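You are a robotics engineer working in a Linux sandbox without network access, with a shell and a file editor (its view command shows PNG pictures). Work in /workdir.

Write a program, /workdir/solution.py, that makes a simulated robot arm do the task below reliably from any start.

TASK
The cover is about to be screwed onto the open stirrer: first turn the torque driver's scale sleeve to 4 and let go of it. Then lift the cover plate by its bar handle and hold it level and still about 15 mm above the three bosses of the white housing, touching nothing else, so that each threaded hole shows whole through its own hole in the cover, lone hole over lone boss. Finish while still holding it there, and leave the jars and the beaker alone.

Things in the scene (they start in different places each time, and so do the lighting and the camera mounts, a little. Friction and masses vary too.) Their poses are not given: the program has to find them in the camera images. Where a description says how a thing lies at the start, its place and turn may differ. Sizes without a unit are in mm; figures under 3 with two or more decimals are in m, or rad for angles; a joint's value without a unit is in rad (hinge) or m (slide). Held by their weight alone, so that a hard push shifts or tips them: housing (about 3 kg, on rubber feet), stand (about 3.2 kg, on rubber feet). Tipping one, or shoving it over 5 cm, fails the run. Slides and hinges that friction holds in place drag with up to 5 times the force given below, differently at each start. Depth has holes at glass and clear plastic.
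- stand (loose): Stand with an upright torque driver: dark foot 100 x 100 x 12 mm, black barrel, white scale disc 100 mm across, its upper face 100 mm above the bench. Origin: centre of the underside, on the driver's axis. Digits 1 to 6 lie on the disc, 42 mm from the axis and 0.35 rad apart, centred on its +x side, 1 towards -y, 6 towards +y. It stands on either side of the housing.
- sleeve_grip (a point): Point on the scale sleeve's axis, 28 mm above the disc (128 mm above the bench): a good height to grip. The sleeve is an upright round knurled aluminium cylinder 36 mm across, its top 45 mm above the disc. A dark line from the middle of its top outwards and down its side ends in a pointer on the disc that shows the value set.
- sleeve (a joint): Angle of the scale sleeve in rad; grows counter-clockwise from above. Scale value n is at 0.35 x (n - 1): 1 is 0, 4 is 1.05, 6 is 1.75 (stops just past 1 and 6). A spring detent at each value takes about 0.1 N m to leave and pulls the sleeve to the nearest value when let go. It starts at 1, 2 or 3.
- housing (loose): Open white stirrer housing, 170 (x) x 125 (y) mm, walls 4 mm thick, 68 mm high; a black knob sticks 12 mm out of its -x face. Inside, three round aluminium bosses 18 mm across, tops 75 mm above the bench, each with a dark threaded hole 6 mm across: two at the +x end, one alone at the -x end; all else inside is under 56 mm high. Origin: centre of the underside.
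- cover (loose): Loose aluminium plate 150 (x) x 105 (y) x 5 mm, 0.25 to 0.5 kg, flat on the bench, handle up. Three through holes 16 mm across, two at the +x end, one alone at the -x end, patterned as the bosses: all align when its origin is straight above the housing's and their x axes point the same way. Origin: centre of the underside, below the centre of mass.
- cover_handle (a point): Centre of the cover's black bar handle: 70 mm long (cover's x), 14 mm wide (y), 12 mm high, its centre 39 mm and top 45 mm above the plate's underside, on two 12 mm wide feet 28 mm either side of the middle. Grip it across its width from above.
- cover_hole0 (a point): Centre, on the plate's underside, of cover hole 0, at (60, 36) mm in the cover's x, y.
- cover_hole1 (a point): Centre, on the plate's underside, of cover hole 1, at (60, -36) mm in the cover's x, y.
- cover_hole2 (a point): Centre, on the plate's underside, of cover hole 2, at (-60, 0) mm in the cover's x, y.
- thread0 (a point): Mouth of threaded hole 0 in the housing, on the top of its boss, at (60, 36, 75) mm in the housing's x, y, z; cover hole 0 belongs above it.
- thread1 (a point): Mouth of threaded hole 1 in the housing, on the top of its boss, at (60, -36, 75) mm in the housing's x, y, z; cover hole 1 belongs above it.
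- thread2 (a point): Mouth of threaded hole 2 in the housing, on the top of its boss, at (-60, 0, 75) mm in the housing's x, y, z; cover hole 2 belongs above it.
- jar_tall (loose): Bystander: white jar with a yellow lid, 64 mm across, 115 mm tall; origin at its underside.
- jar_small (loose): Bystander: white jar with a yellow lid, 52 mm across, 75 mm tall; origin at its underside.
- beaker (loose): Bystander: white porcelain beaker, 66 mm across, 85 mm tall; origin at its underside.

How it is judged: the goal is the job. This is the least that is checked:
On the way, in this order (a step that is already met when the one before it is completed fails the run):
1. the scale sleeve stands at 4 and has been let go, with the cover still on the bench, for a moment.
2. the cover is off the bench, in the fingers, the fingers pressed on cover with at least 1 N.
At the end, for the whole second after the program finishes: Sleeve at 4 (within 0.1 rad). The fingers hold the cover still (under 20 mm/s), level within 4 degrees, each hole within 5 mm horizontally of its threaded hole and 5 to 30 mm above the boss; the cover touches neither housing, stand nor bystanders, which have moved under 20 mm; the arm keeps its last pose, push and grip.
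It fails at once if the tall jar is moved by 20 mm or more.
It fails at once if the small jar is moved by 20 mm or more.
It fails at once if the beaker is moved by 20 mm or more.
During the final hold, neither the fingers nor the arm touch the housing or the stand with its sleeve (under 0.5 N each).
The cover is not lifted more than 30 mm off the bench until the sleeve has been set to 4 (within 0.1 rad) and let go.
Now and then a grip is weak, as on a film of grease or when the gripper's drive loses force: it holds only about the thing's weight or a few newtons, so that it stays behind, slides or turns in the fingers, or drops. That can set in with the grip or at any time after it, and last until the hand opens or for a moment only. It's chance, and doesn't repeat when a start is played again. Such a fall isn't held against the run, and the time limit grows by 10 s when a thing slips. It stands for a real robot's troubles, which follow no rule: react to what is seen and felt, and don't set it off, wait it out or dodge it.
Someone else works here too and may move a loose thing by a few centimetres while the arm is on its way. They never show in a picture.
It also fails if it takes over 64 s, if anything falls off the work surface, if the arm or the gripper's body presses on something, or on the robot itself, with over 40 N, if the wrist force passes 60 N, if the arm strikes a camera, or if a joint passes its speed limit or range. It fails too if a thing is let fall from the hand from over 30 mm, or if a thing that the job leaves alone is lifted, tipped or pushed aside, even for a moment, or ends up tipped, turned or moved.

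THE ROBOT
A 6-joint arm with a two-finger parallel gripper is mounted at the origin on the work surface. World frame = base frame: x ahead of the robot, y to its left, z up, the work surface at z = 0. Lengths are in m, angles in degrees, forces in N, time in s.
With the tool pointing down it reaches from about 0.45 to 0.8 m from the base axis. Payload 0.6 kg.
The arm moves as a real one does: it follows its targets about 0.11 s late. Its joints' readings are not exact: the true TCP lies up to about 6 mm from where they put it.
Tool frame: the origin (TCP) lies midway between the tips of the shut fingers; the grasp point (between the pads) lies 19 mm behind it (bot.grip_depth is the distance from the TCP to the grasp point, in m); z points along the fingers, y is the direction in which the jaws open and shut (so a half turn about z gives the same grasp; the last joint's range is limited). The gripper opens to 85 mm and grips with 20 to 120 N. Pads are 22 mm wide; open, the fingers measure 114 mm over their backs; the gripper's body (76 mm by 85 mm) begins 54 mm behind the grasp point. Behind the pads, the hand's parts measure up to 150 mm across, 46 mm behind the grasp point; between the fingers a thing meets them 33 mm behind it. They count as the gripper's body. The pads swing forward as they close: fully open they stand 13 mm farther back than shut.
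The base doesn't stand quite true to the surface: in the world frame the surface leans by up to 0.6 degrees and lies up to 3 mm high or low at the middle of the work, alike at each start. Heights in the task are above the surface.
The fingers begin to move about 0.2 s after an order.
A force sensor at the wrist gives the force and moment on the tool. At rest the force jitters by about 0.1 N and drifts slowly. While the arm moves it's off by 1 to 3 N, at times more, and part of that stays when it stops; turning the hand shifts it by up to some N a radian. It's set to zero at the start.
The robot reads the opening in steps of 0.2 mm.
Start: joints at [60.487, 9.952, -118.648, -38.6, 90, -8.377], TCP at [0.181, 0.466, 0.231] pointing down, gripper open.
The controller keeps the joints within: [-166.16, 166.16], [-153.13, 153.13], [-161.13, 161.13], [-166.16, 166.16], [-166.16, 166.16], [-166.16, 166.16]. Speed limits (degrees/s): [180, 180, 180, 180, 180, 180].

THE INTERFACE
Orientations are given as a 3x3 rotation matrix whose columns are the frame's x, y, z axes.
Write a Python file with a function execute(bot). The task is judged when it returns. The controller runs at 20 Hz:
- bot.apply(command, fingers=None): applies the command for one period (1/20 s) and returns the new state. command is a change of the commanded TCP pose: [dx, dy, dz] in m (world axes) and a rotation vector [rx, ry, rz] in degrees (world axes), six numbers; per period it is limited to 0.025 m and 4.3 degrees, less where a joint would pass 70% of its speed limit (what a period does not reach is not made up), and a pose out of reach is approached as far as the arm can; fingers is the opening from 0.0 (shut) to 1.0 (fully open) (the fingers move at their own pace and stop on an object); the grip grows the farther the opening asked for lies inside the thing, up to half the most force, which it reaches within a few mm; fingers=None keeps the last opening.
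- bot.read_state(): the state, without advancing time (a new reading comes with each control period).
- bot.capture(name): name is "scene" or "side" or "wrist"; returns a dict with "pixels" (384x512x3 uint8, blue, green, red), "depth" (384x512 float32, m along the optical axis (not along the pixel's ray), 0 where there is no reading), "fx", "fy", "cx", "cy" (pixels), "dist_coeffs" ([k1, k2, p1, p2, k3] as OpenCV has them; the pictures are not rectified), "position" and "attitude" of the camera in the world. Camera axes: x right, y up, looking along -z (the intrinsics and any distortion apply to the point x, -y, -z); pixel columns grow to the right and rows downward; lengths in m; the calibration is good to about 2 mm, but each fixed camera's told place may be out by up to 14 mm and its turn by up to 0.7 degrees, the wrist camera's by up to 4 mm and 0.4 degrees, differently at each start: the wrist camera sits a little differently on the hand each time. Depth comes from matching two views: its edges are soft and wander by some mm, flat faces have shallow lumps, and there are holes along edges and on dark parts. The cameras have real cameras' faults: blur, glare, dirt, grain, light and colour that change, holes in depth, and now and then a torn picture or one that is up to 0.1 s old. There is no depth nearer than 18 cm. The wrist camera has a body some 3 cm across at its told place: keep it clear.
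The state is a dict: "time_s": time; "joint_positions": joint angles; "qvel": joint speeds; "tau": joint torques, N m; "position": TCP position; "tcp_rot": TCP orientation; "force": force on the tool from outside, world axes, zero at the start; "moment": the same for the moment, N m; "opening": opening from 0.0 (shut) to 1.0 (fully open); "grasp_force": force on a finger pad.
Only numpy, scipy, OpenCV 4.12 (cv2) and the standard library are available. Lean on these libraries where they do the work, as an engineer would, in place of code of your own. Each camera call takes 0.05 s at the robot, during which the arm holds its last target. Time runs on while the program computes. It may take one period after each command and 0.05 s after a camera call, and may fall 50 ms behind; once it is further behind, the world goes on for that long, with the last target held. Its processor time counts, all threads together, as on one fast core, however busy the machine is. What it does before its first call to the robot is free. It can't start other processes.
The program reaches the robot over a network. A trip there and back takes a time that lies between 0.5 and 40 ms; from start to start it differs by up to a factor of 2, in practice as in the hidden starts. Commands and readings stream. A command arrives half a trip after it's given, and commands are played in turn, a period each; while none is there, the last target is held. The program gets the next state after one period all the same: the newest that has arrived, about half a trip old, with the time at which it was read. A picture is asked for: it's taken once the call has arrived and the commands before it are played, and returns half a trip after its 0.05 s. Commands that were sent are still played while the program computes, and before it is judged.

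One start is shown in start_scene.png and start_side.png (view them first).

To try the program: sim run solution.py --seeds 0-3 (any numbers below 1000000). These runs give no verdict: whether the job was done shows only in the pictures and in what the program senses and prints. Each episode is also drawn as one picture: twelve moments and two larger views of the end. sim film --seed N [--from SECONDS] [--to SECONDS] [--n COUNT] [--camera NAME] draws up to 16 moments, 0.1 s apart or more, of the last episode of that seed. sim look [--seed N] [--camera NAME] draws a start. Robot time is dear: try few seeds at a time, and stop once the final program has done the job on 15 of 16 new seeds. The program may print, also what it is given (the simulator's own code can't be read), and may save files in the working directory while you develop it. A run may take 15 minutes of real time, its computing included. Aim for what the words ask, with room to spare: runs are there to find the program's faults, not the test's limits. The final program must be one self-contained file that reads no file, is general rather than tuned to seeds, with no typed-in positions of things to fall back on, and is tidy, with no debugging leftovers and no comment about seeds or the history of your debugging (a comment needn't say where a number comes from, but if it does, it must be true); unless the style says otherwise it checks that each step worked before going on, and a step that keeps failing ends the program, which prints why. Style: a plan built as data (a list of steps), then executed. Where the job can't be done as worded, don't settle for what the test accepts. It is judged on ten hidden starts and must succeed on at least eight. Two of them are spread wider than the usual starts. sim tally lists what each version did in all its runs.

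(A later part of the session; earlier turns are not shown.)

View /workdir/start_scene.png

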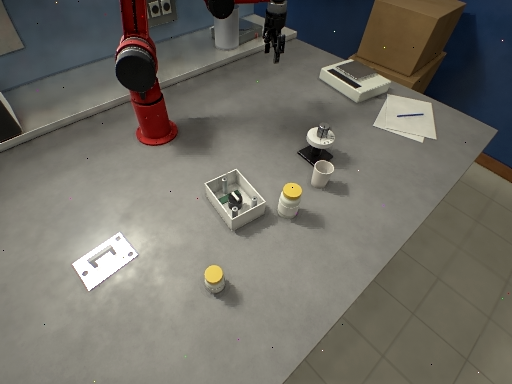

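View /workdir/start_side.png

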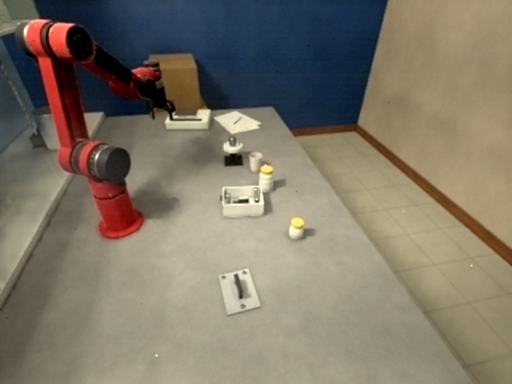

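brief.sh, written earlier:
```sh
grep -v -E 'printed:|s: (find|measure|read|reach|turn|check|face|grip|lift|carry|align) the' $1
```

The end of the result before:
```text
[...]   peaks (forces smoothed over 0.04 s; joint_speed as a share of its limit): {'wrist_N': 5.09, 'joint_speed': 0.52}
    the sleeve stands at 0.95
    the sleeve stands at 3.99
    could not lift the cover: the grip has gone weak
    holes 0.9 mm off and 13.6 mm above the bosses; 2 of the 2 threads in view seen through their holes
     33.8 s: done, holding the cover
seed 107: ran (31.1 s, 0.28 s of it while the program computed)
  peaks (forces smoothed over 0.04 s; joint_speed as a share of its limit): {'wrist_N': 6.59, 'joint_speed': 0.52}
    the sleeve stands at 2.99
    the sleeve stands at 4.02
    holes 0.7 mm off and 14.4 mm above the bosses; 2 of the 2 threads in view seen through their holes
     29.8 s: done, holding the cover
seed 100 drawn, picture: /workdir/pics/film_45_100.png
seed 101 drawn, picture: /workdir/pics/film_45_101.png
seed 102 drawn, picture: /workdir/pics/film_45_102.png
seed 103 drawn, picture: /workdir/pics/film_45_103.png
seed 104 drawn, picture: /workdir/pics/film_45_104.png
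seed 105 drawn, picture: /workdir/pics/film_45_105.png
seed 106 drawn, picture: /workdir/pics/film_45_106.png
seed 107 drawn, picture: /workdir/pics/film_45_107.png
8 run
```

```bash
cd /workdir; sim run solution.py --seeds 108-115 > f2.log; sh brief.sh f2.log | grep -v drawn; cat > ends.py <<'E'
import cv2,glob,sys,numpy as np
def end(s):
    im=cv2.imread(sorted(glob.glob('pics/film_*_%d.png'%s))[-1]);w=im[715:895,110:470];sd=cv2.resize(im[800:1000,760:1040],(252,180))
    w=(255*(w/255.)**.75).astype(np.uint8);o=np.hstack([w,sd]);cv2.putText(o,str(s),(3,16),0,.6,(0,0,255),2);return o
S=list(range(int(sys.argv[1]),int(sys.argv[2])+1));T=[end(s) for s in S]
while len(T)%3:T.append(T[0]*0)
cv2.imwrite('m.png',np.vstack([np.hstack(T[i:i+3]) for i in range(0,len(T),3)]))
E
python3 ends.py 100 115
```

View /workdir/m.png

```text
seed 108: ran (30.13 s, 0.27 s of it while the program computed)
  peaks (forces smoothed over 0.04 s; joint_speed as a share of its limit): {'wrist_N': 5.67, 'joint_speed': 0.43}; upsets: ['stand was moved 27 mm at 2.7 s']
    the sleeve stands at 1.97
    the sleeve stands at 3.97
    holes 0.3 mm off and 14.7 mm above the bosses; 2 of the 2 threads in view seen through their holes
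     28.8 s: done, holding the cover
seed 109: ran (31.57 s, 0.35 s of it while the program computed)
  peaks (forces smoothed over 0.04 s; joint_speed as a share of its limit): {'wrist_N': 8.05, 'joint_speed': 0.45}
    the sleeve stands at 2.00
    the sleeve stands at 4.02
    holes 0.8 mm off and 14.6 mm above the bosses; 2 of the 2 threads in view seen through their holes
     30.2 s: done, holding the cover
seed 110: ran (31.66 s, 0.28 s of it while the program computed)
  peaks (forces smoothed over 0.04 s; joint_speed as a share of its limit): {'wrist_N': 6.52, 'joint_speed': 0.46}
    the sleeve stands at 1.97
    the sleeve stands at 3.99
    holes 1.0 mm off and 15.4 mm above the bosses; 2 of the 2 threads in view seen through their holes
     30.3 s: done, holding the cover
seed 111: ran (28.46 s, 0.39 s of it while the program computed)
  peaks (forces smoothed over 0.04 s; joint_speed as a share of its limit): {'wrist_N': 4.84, 'joint_speed': 0.45}
    the sleeve stands at 3.09
    the sleeve stands at 3.99
    holes 0.9 mm off and 15.0 mm above the bosses; 2 of the 2 threads in view seen through their holes
     27.1 s: done, holding the cover
seed 112: ran (28.49 s, 0.29 s of it while the program computed)
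  peaks (forces smoothed over 0.04 s; joint_speed as a share of its limit): {'wrist_N': 6.05, 'joint_speed': 0.48}
    the sleeve stands at 0.93
    the sleeve stands at 3.99
    holes 0.8 mm off and 15.0 mm above the bosses; 2 of the 2 threads in view seen through their holes
     27.2 s: done, holding the cover
seed 113: ran (35.1 s, 0.29 s of it while the program computed)
  peaks (forces smoothed over 0.04 s; joint_speed as a share of its limit): {'wrist_N': 7.59, 'joint_speed': 0.45}
    the sleeve stands at 2.02
    the sleeve stands at 4.02
    could not lift the cover: the grip has gone weak
    holes 0.9 mm off and 14.9 mm above the bosses; 2 of the 2 threads in view seen through their holes
     33.8 s: done, holding the cover
seed 114: ran (28.88 s, 0.34 s of it while the program computed)
  peaks (forces smoothed over 0.04 s; joint_speed as a share of its limit): {'wrist_N': 6.62, 'joint_speed': 0.45}
    the sleeve stands at 1.87
    the sleeve stands at 3.99
    holes 0.5 mm off and 14.7 mm above the bosses; 2 of the 2 threads in view seen through their holes
     27.6 s: done, holding the cover
seed 115: ran (33.74 s, 0.28 s of it while the program computed)
  peaks (forces smoothed over 0.04 s; joint_speed as a share of its limit): {'wrist_N': 7.68, 'joint_speed': 0.46}
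    the sleeve stands at 0.93
    the sleeve stands at 3.99
    holes 0.9 mm off and 14.1 mm above the bosses; 2 of the 2 threads in view seen through their holes
     32.4 s: done, holding the cover
8 run
```

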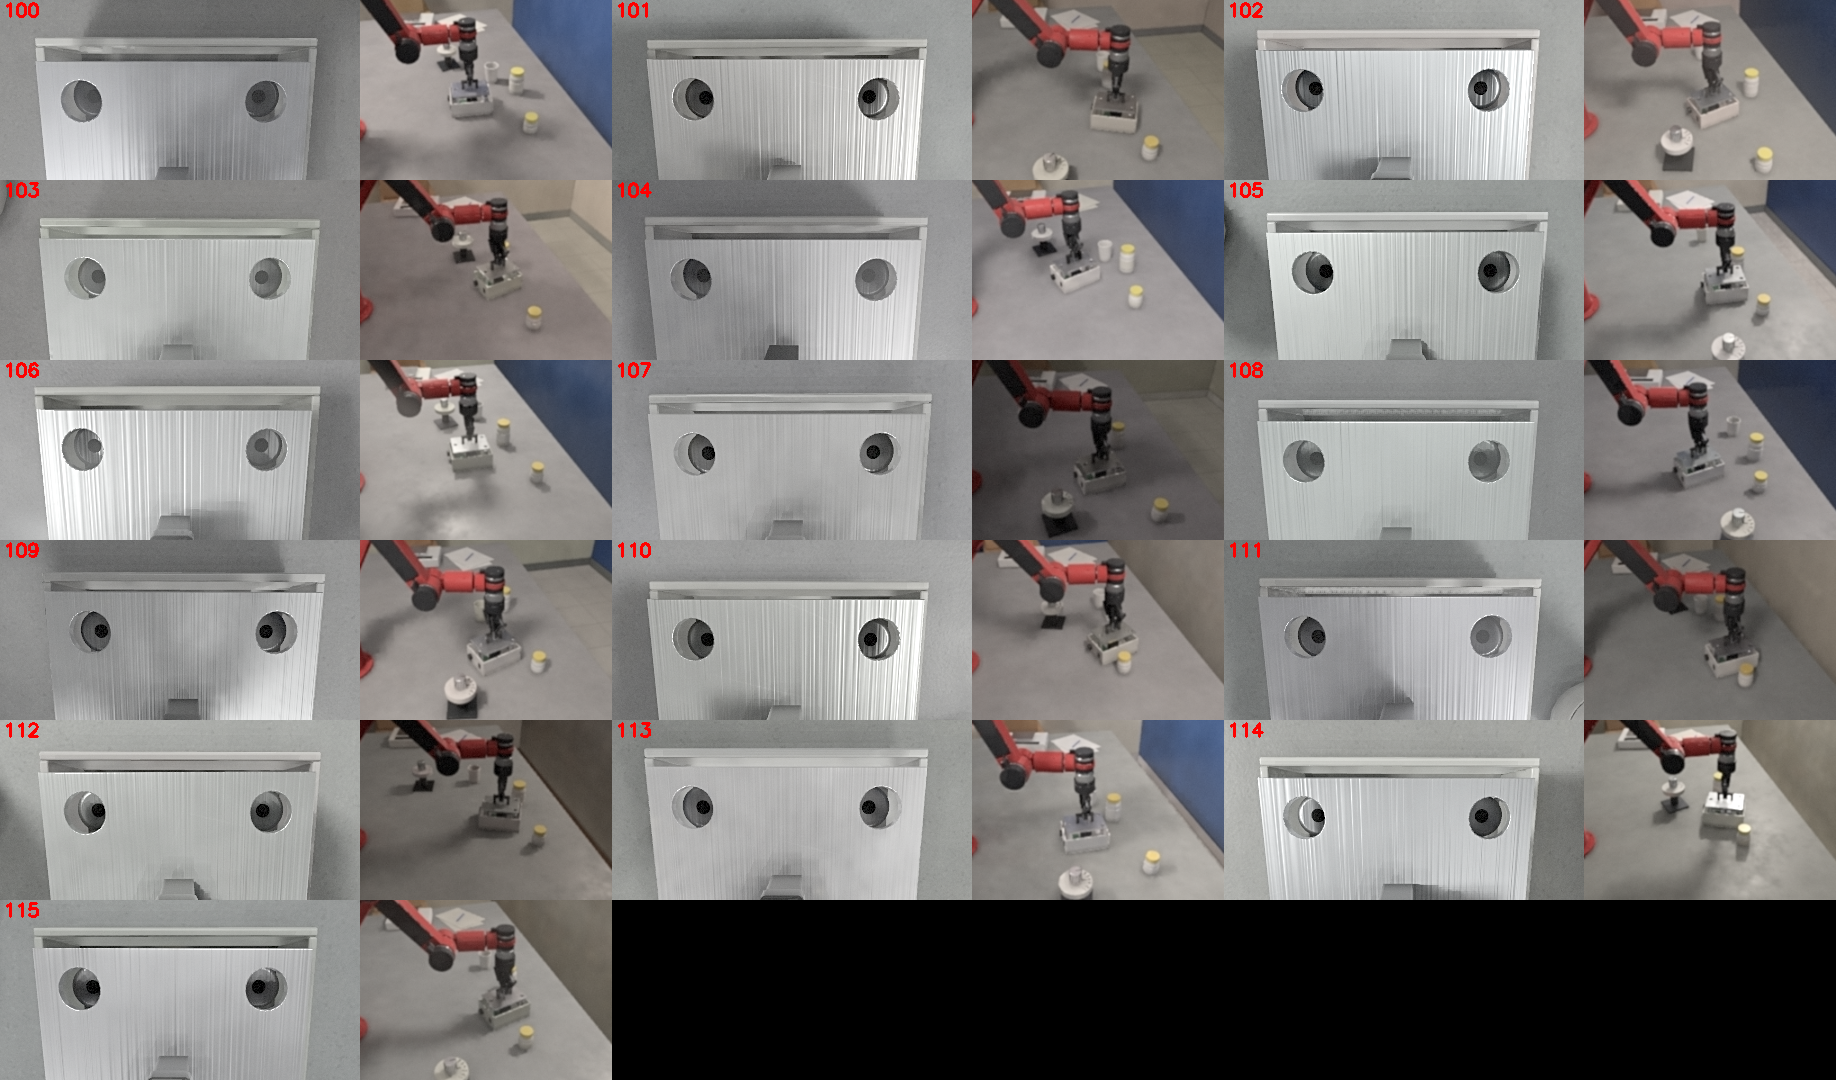

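```bash
cd /workdir; python3 - <<'E'
import cv2,glob,numpy as np
T=[]
for s in range(100,116):
    im=cv2.imread(sorted(glob.glob('pics/film_*_%d.png'%s))[-1]);a,b=im[:225,:300],im[450:675,900:1200]
    g=lambda x:cv2.cvtColor(x,cv2.COLOR_BGR2GRAY)
    o=cv2.resize(np.dstack([g(a),g(a),g(b)])[50:200,40:250],None,fx=2.3,fy=2.3,interpolation=cv2.INTER_CUBIC);cv2.putText(o,str(s),(3,16),0,.6,(0,255,255),2);T.append(o)
cv2.imwrite('m.png',np.vstack([np.hstack(T[i:i+4]) for i in range(0,16,4)]))
E
grep -n -i -E 'dbg|debug|seed|pickle|open\(' solution.py; wc -l solution.py; sim tally | tail -15
```

View /workdir/m.png

```text
1086 solution.py
version 1, probe0.py: 1 runs, on seeds 0; peak wrist force 0 N, highest fall 0 mm, largest shift of a thing to be left alone 0 mm
version 2, probe0.py: 16 runs, on seeds 0-15; peak wrist force 0 N, highest fall 0 mm, largest shift of a thing to be left alone 0 mm
version 3, probe1.py: 6 runs, on seeds 0-5; peak wrist force 3 N, highest fall 0 mm, largest shift of a thing to be left alone 0 mm
version 4, dev.py: 1 runs, on seeds 1; peak wrist force 5 N, highest fall 0 mm, largest shift of a thing to be left alone 0 mm
version 5, dev.py: 4 runs, on seeds 2-5; peak wrist force 6 N, highest fall 0 mm, largest shift of a thing to be left alone 0 mm
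version 6, dev1.py: 2 runs, on seeds 6-7; peak wrist force 6 N, highest fall 1 mm, largest shift of a thing to be left alone 0 mm
version 7, dev2.py: 2 runs, on seeds 8-9; peak wrist force 8 N, highest fall 24 mm, largest shift of a thing to be left alone 0 mm
version 8, dev2.py: 2 runs, on seeds 10-11; peak wrist force 13 N, highest fall 16 mm, largest shift of a thing to be left alone 0 mm
version 9, dev2.py: 3 runs, on seeds 11-13; peak wrist force 7 N, highest fall 56 mm, largest shift of a thing to be left alone 0 mm
version 10, solution.py as it stands: 16 runs, on seeds 100-115; peak wrist force 8 N, highest fall 0 mm, largest shift of a thing to be left alone 0 mm
```

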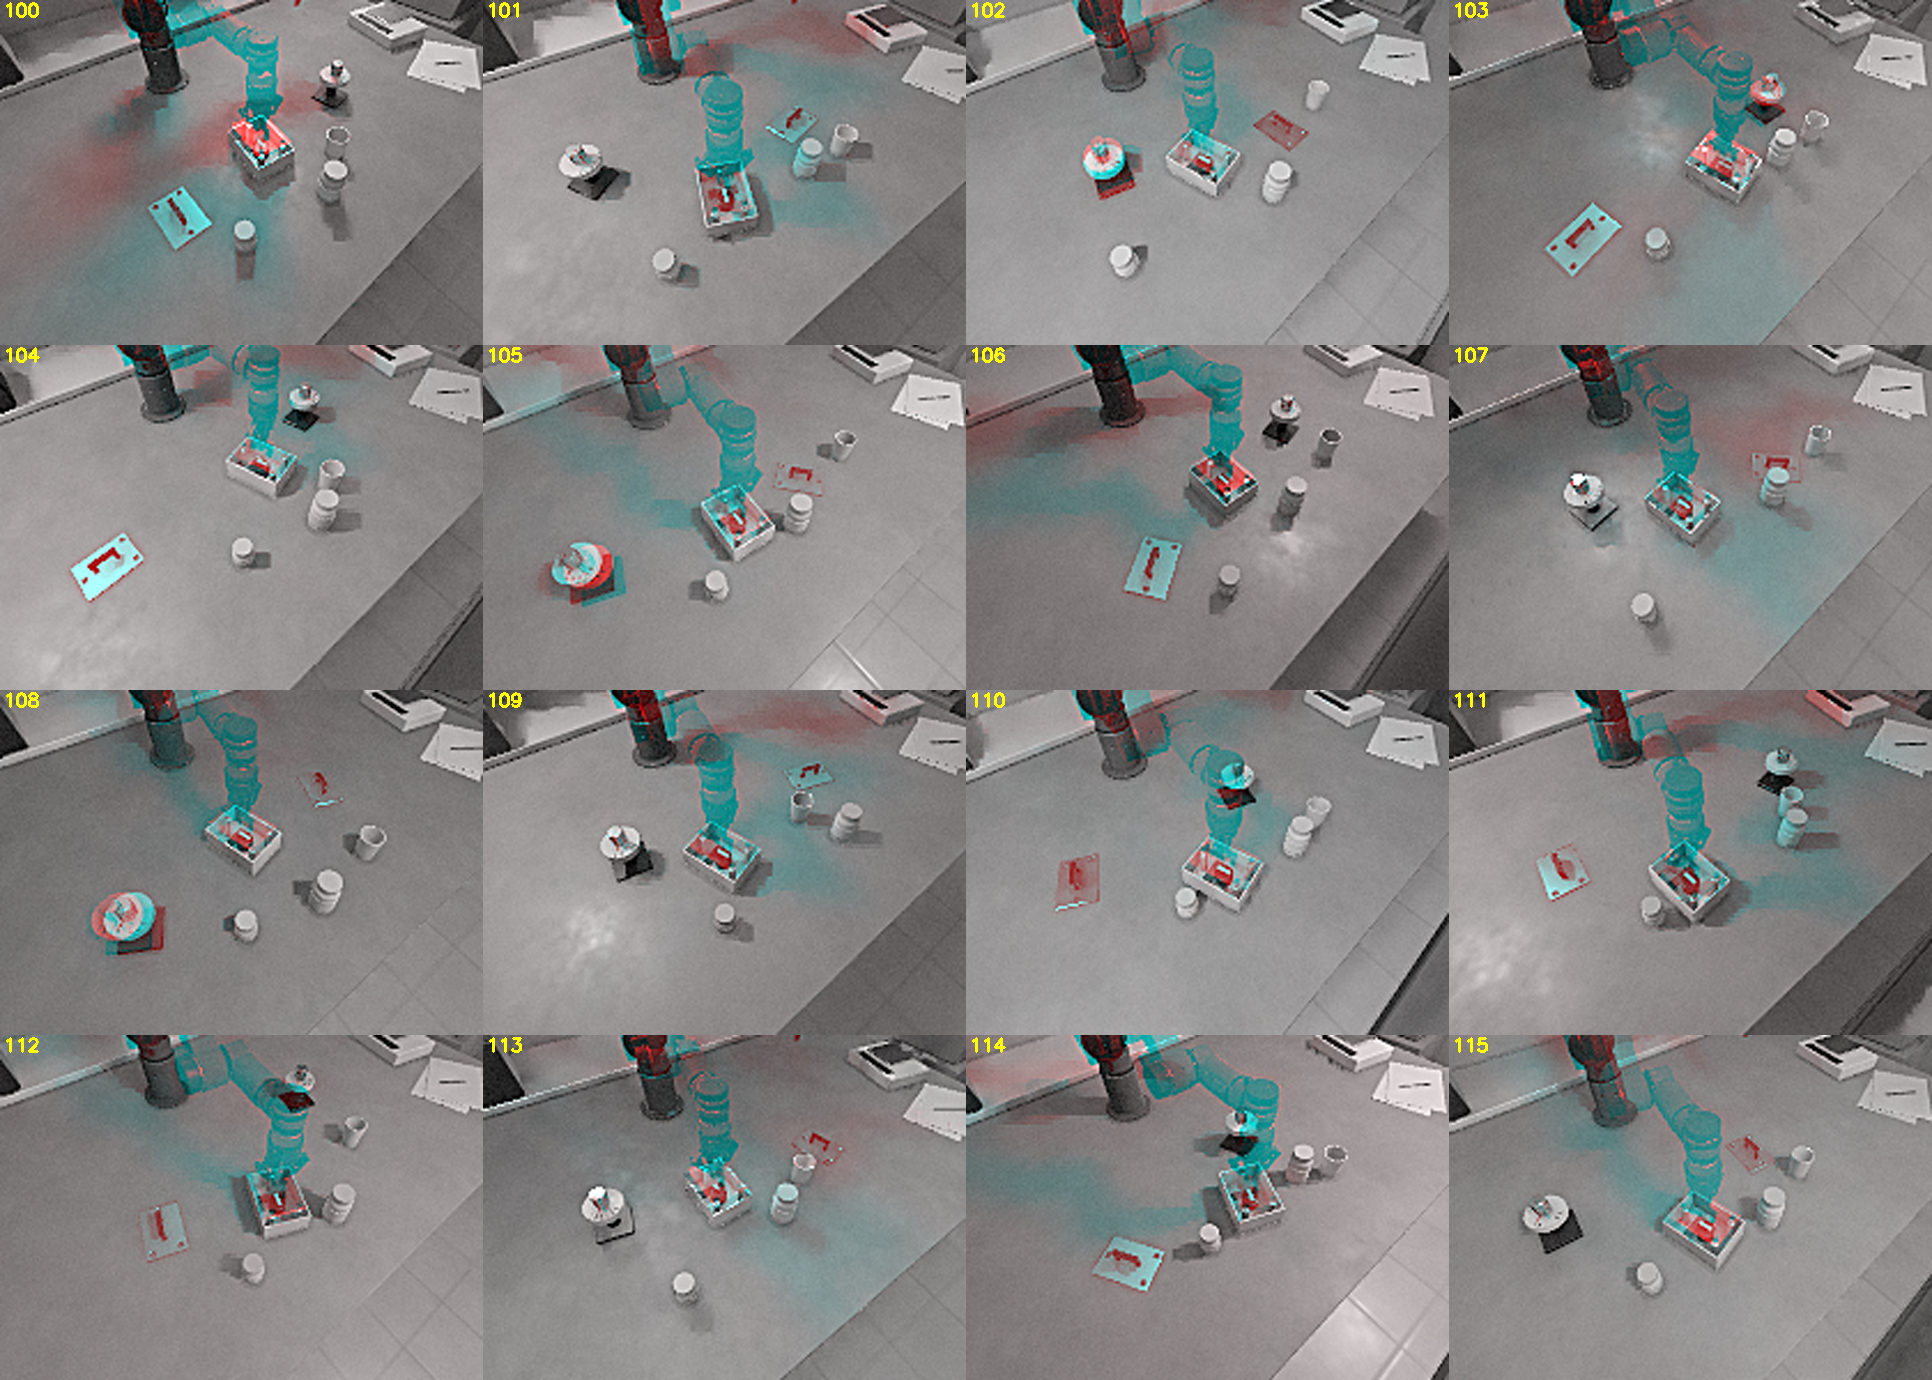

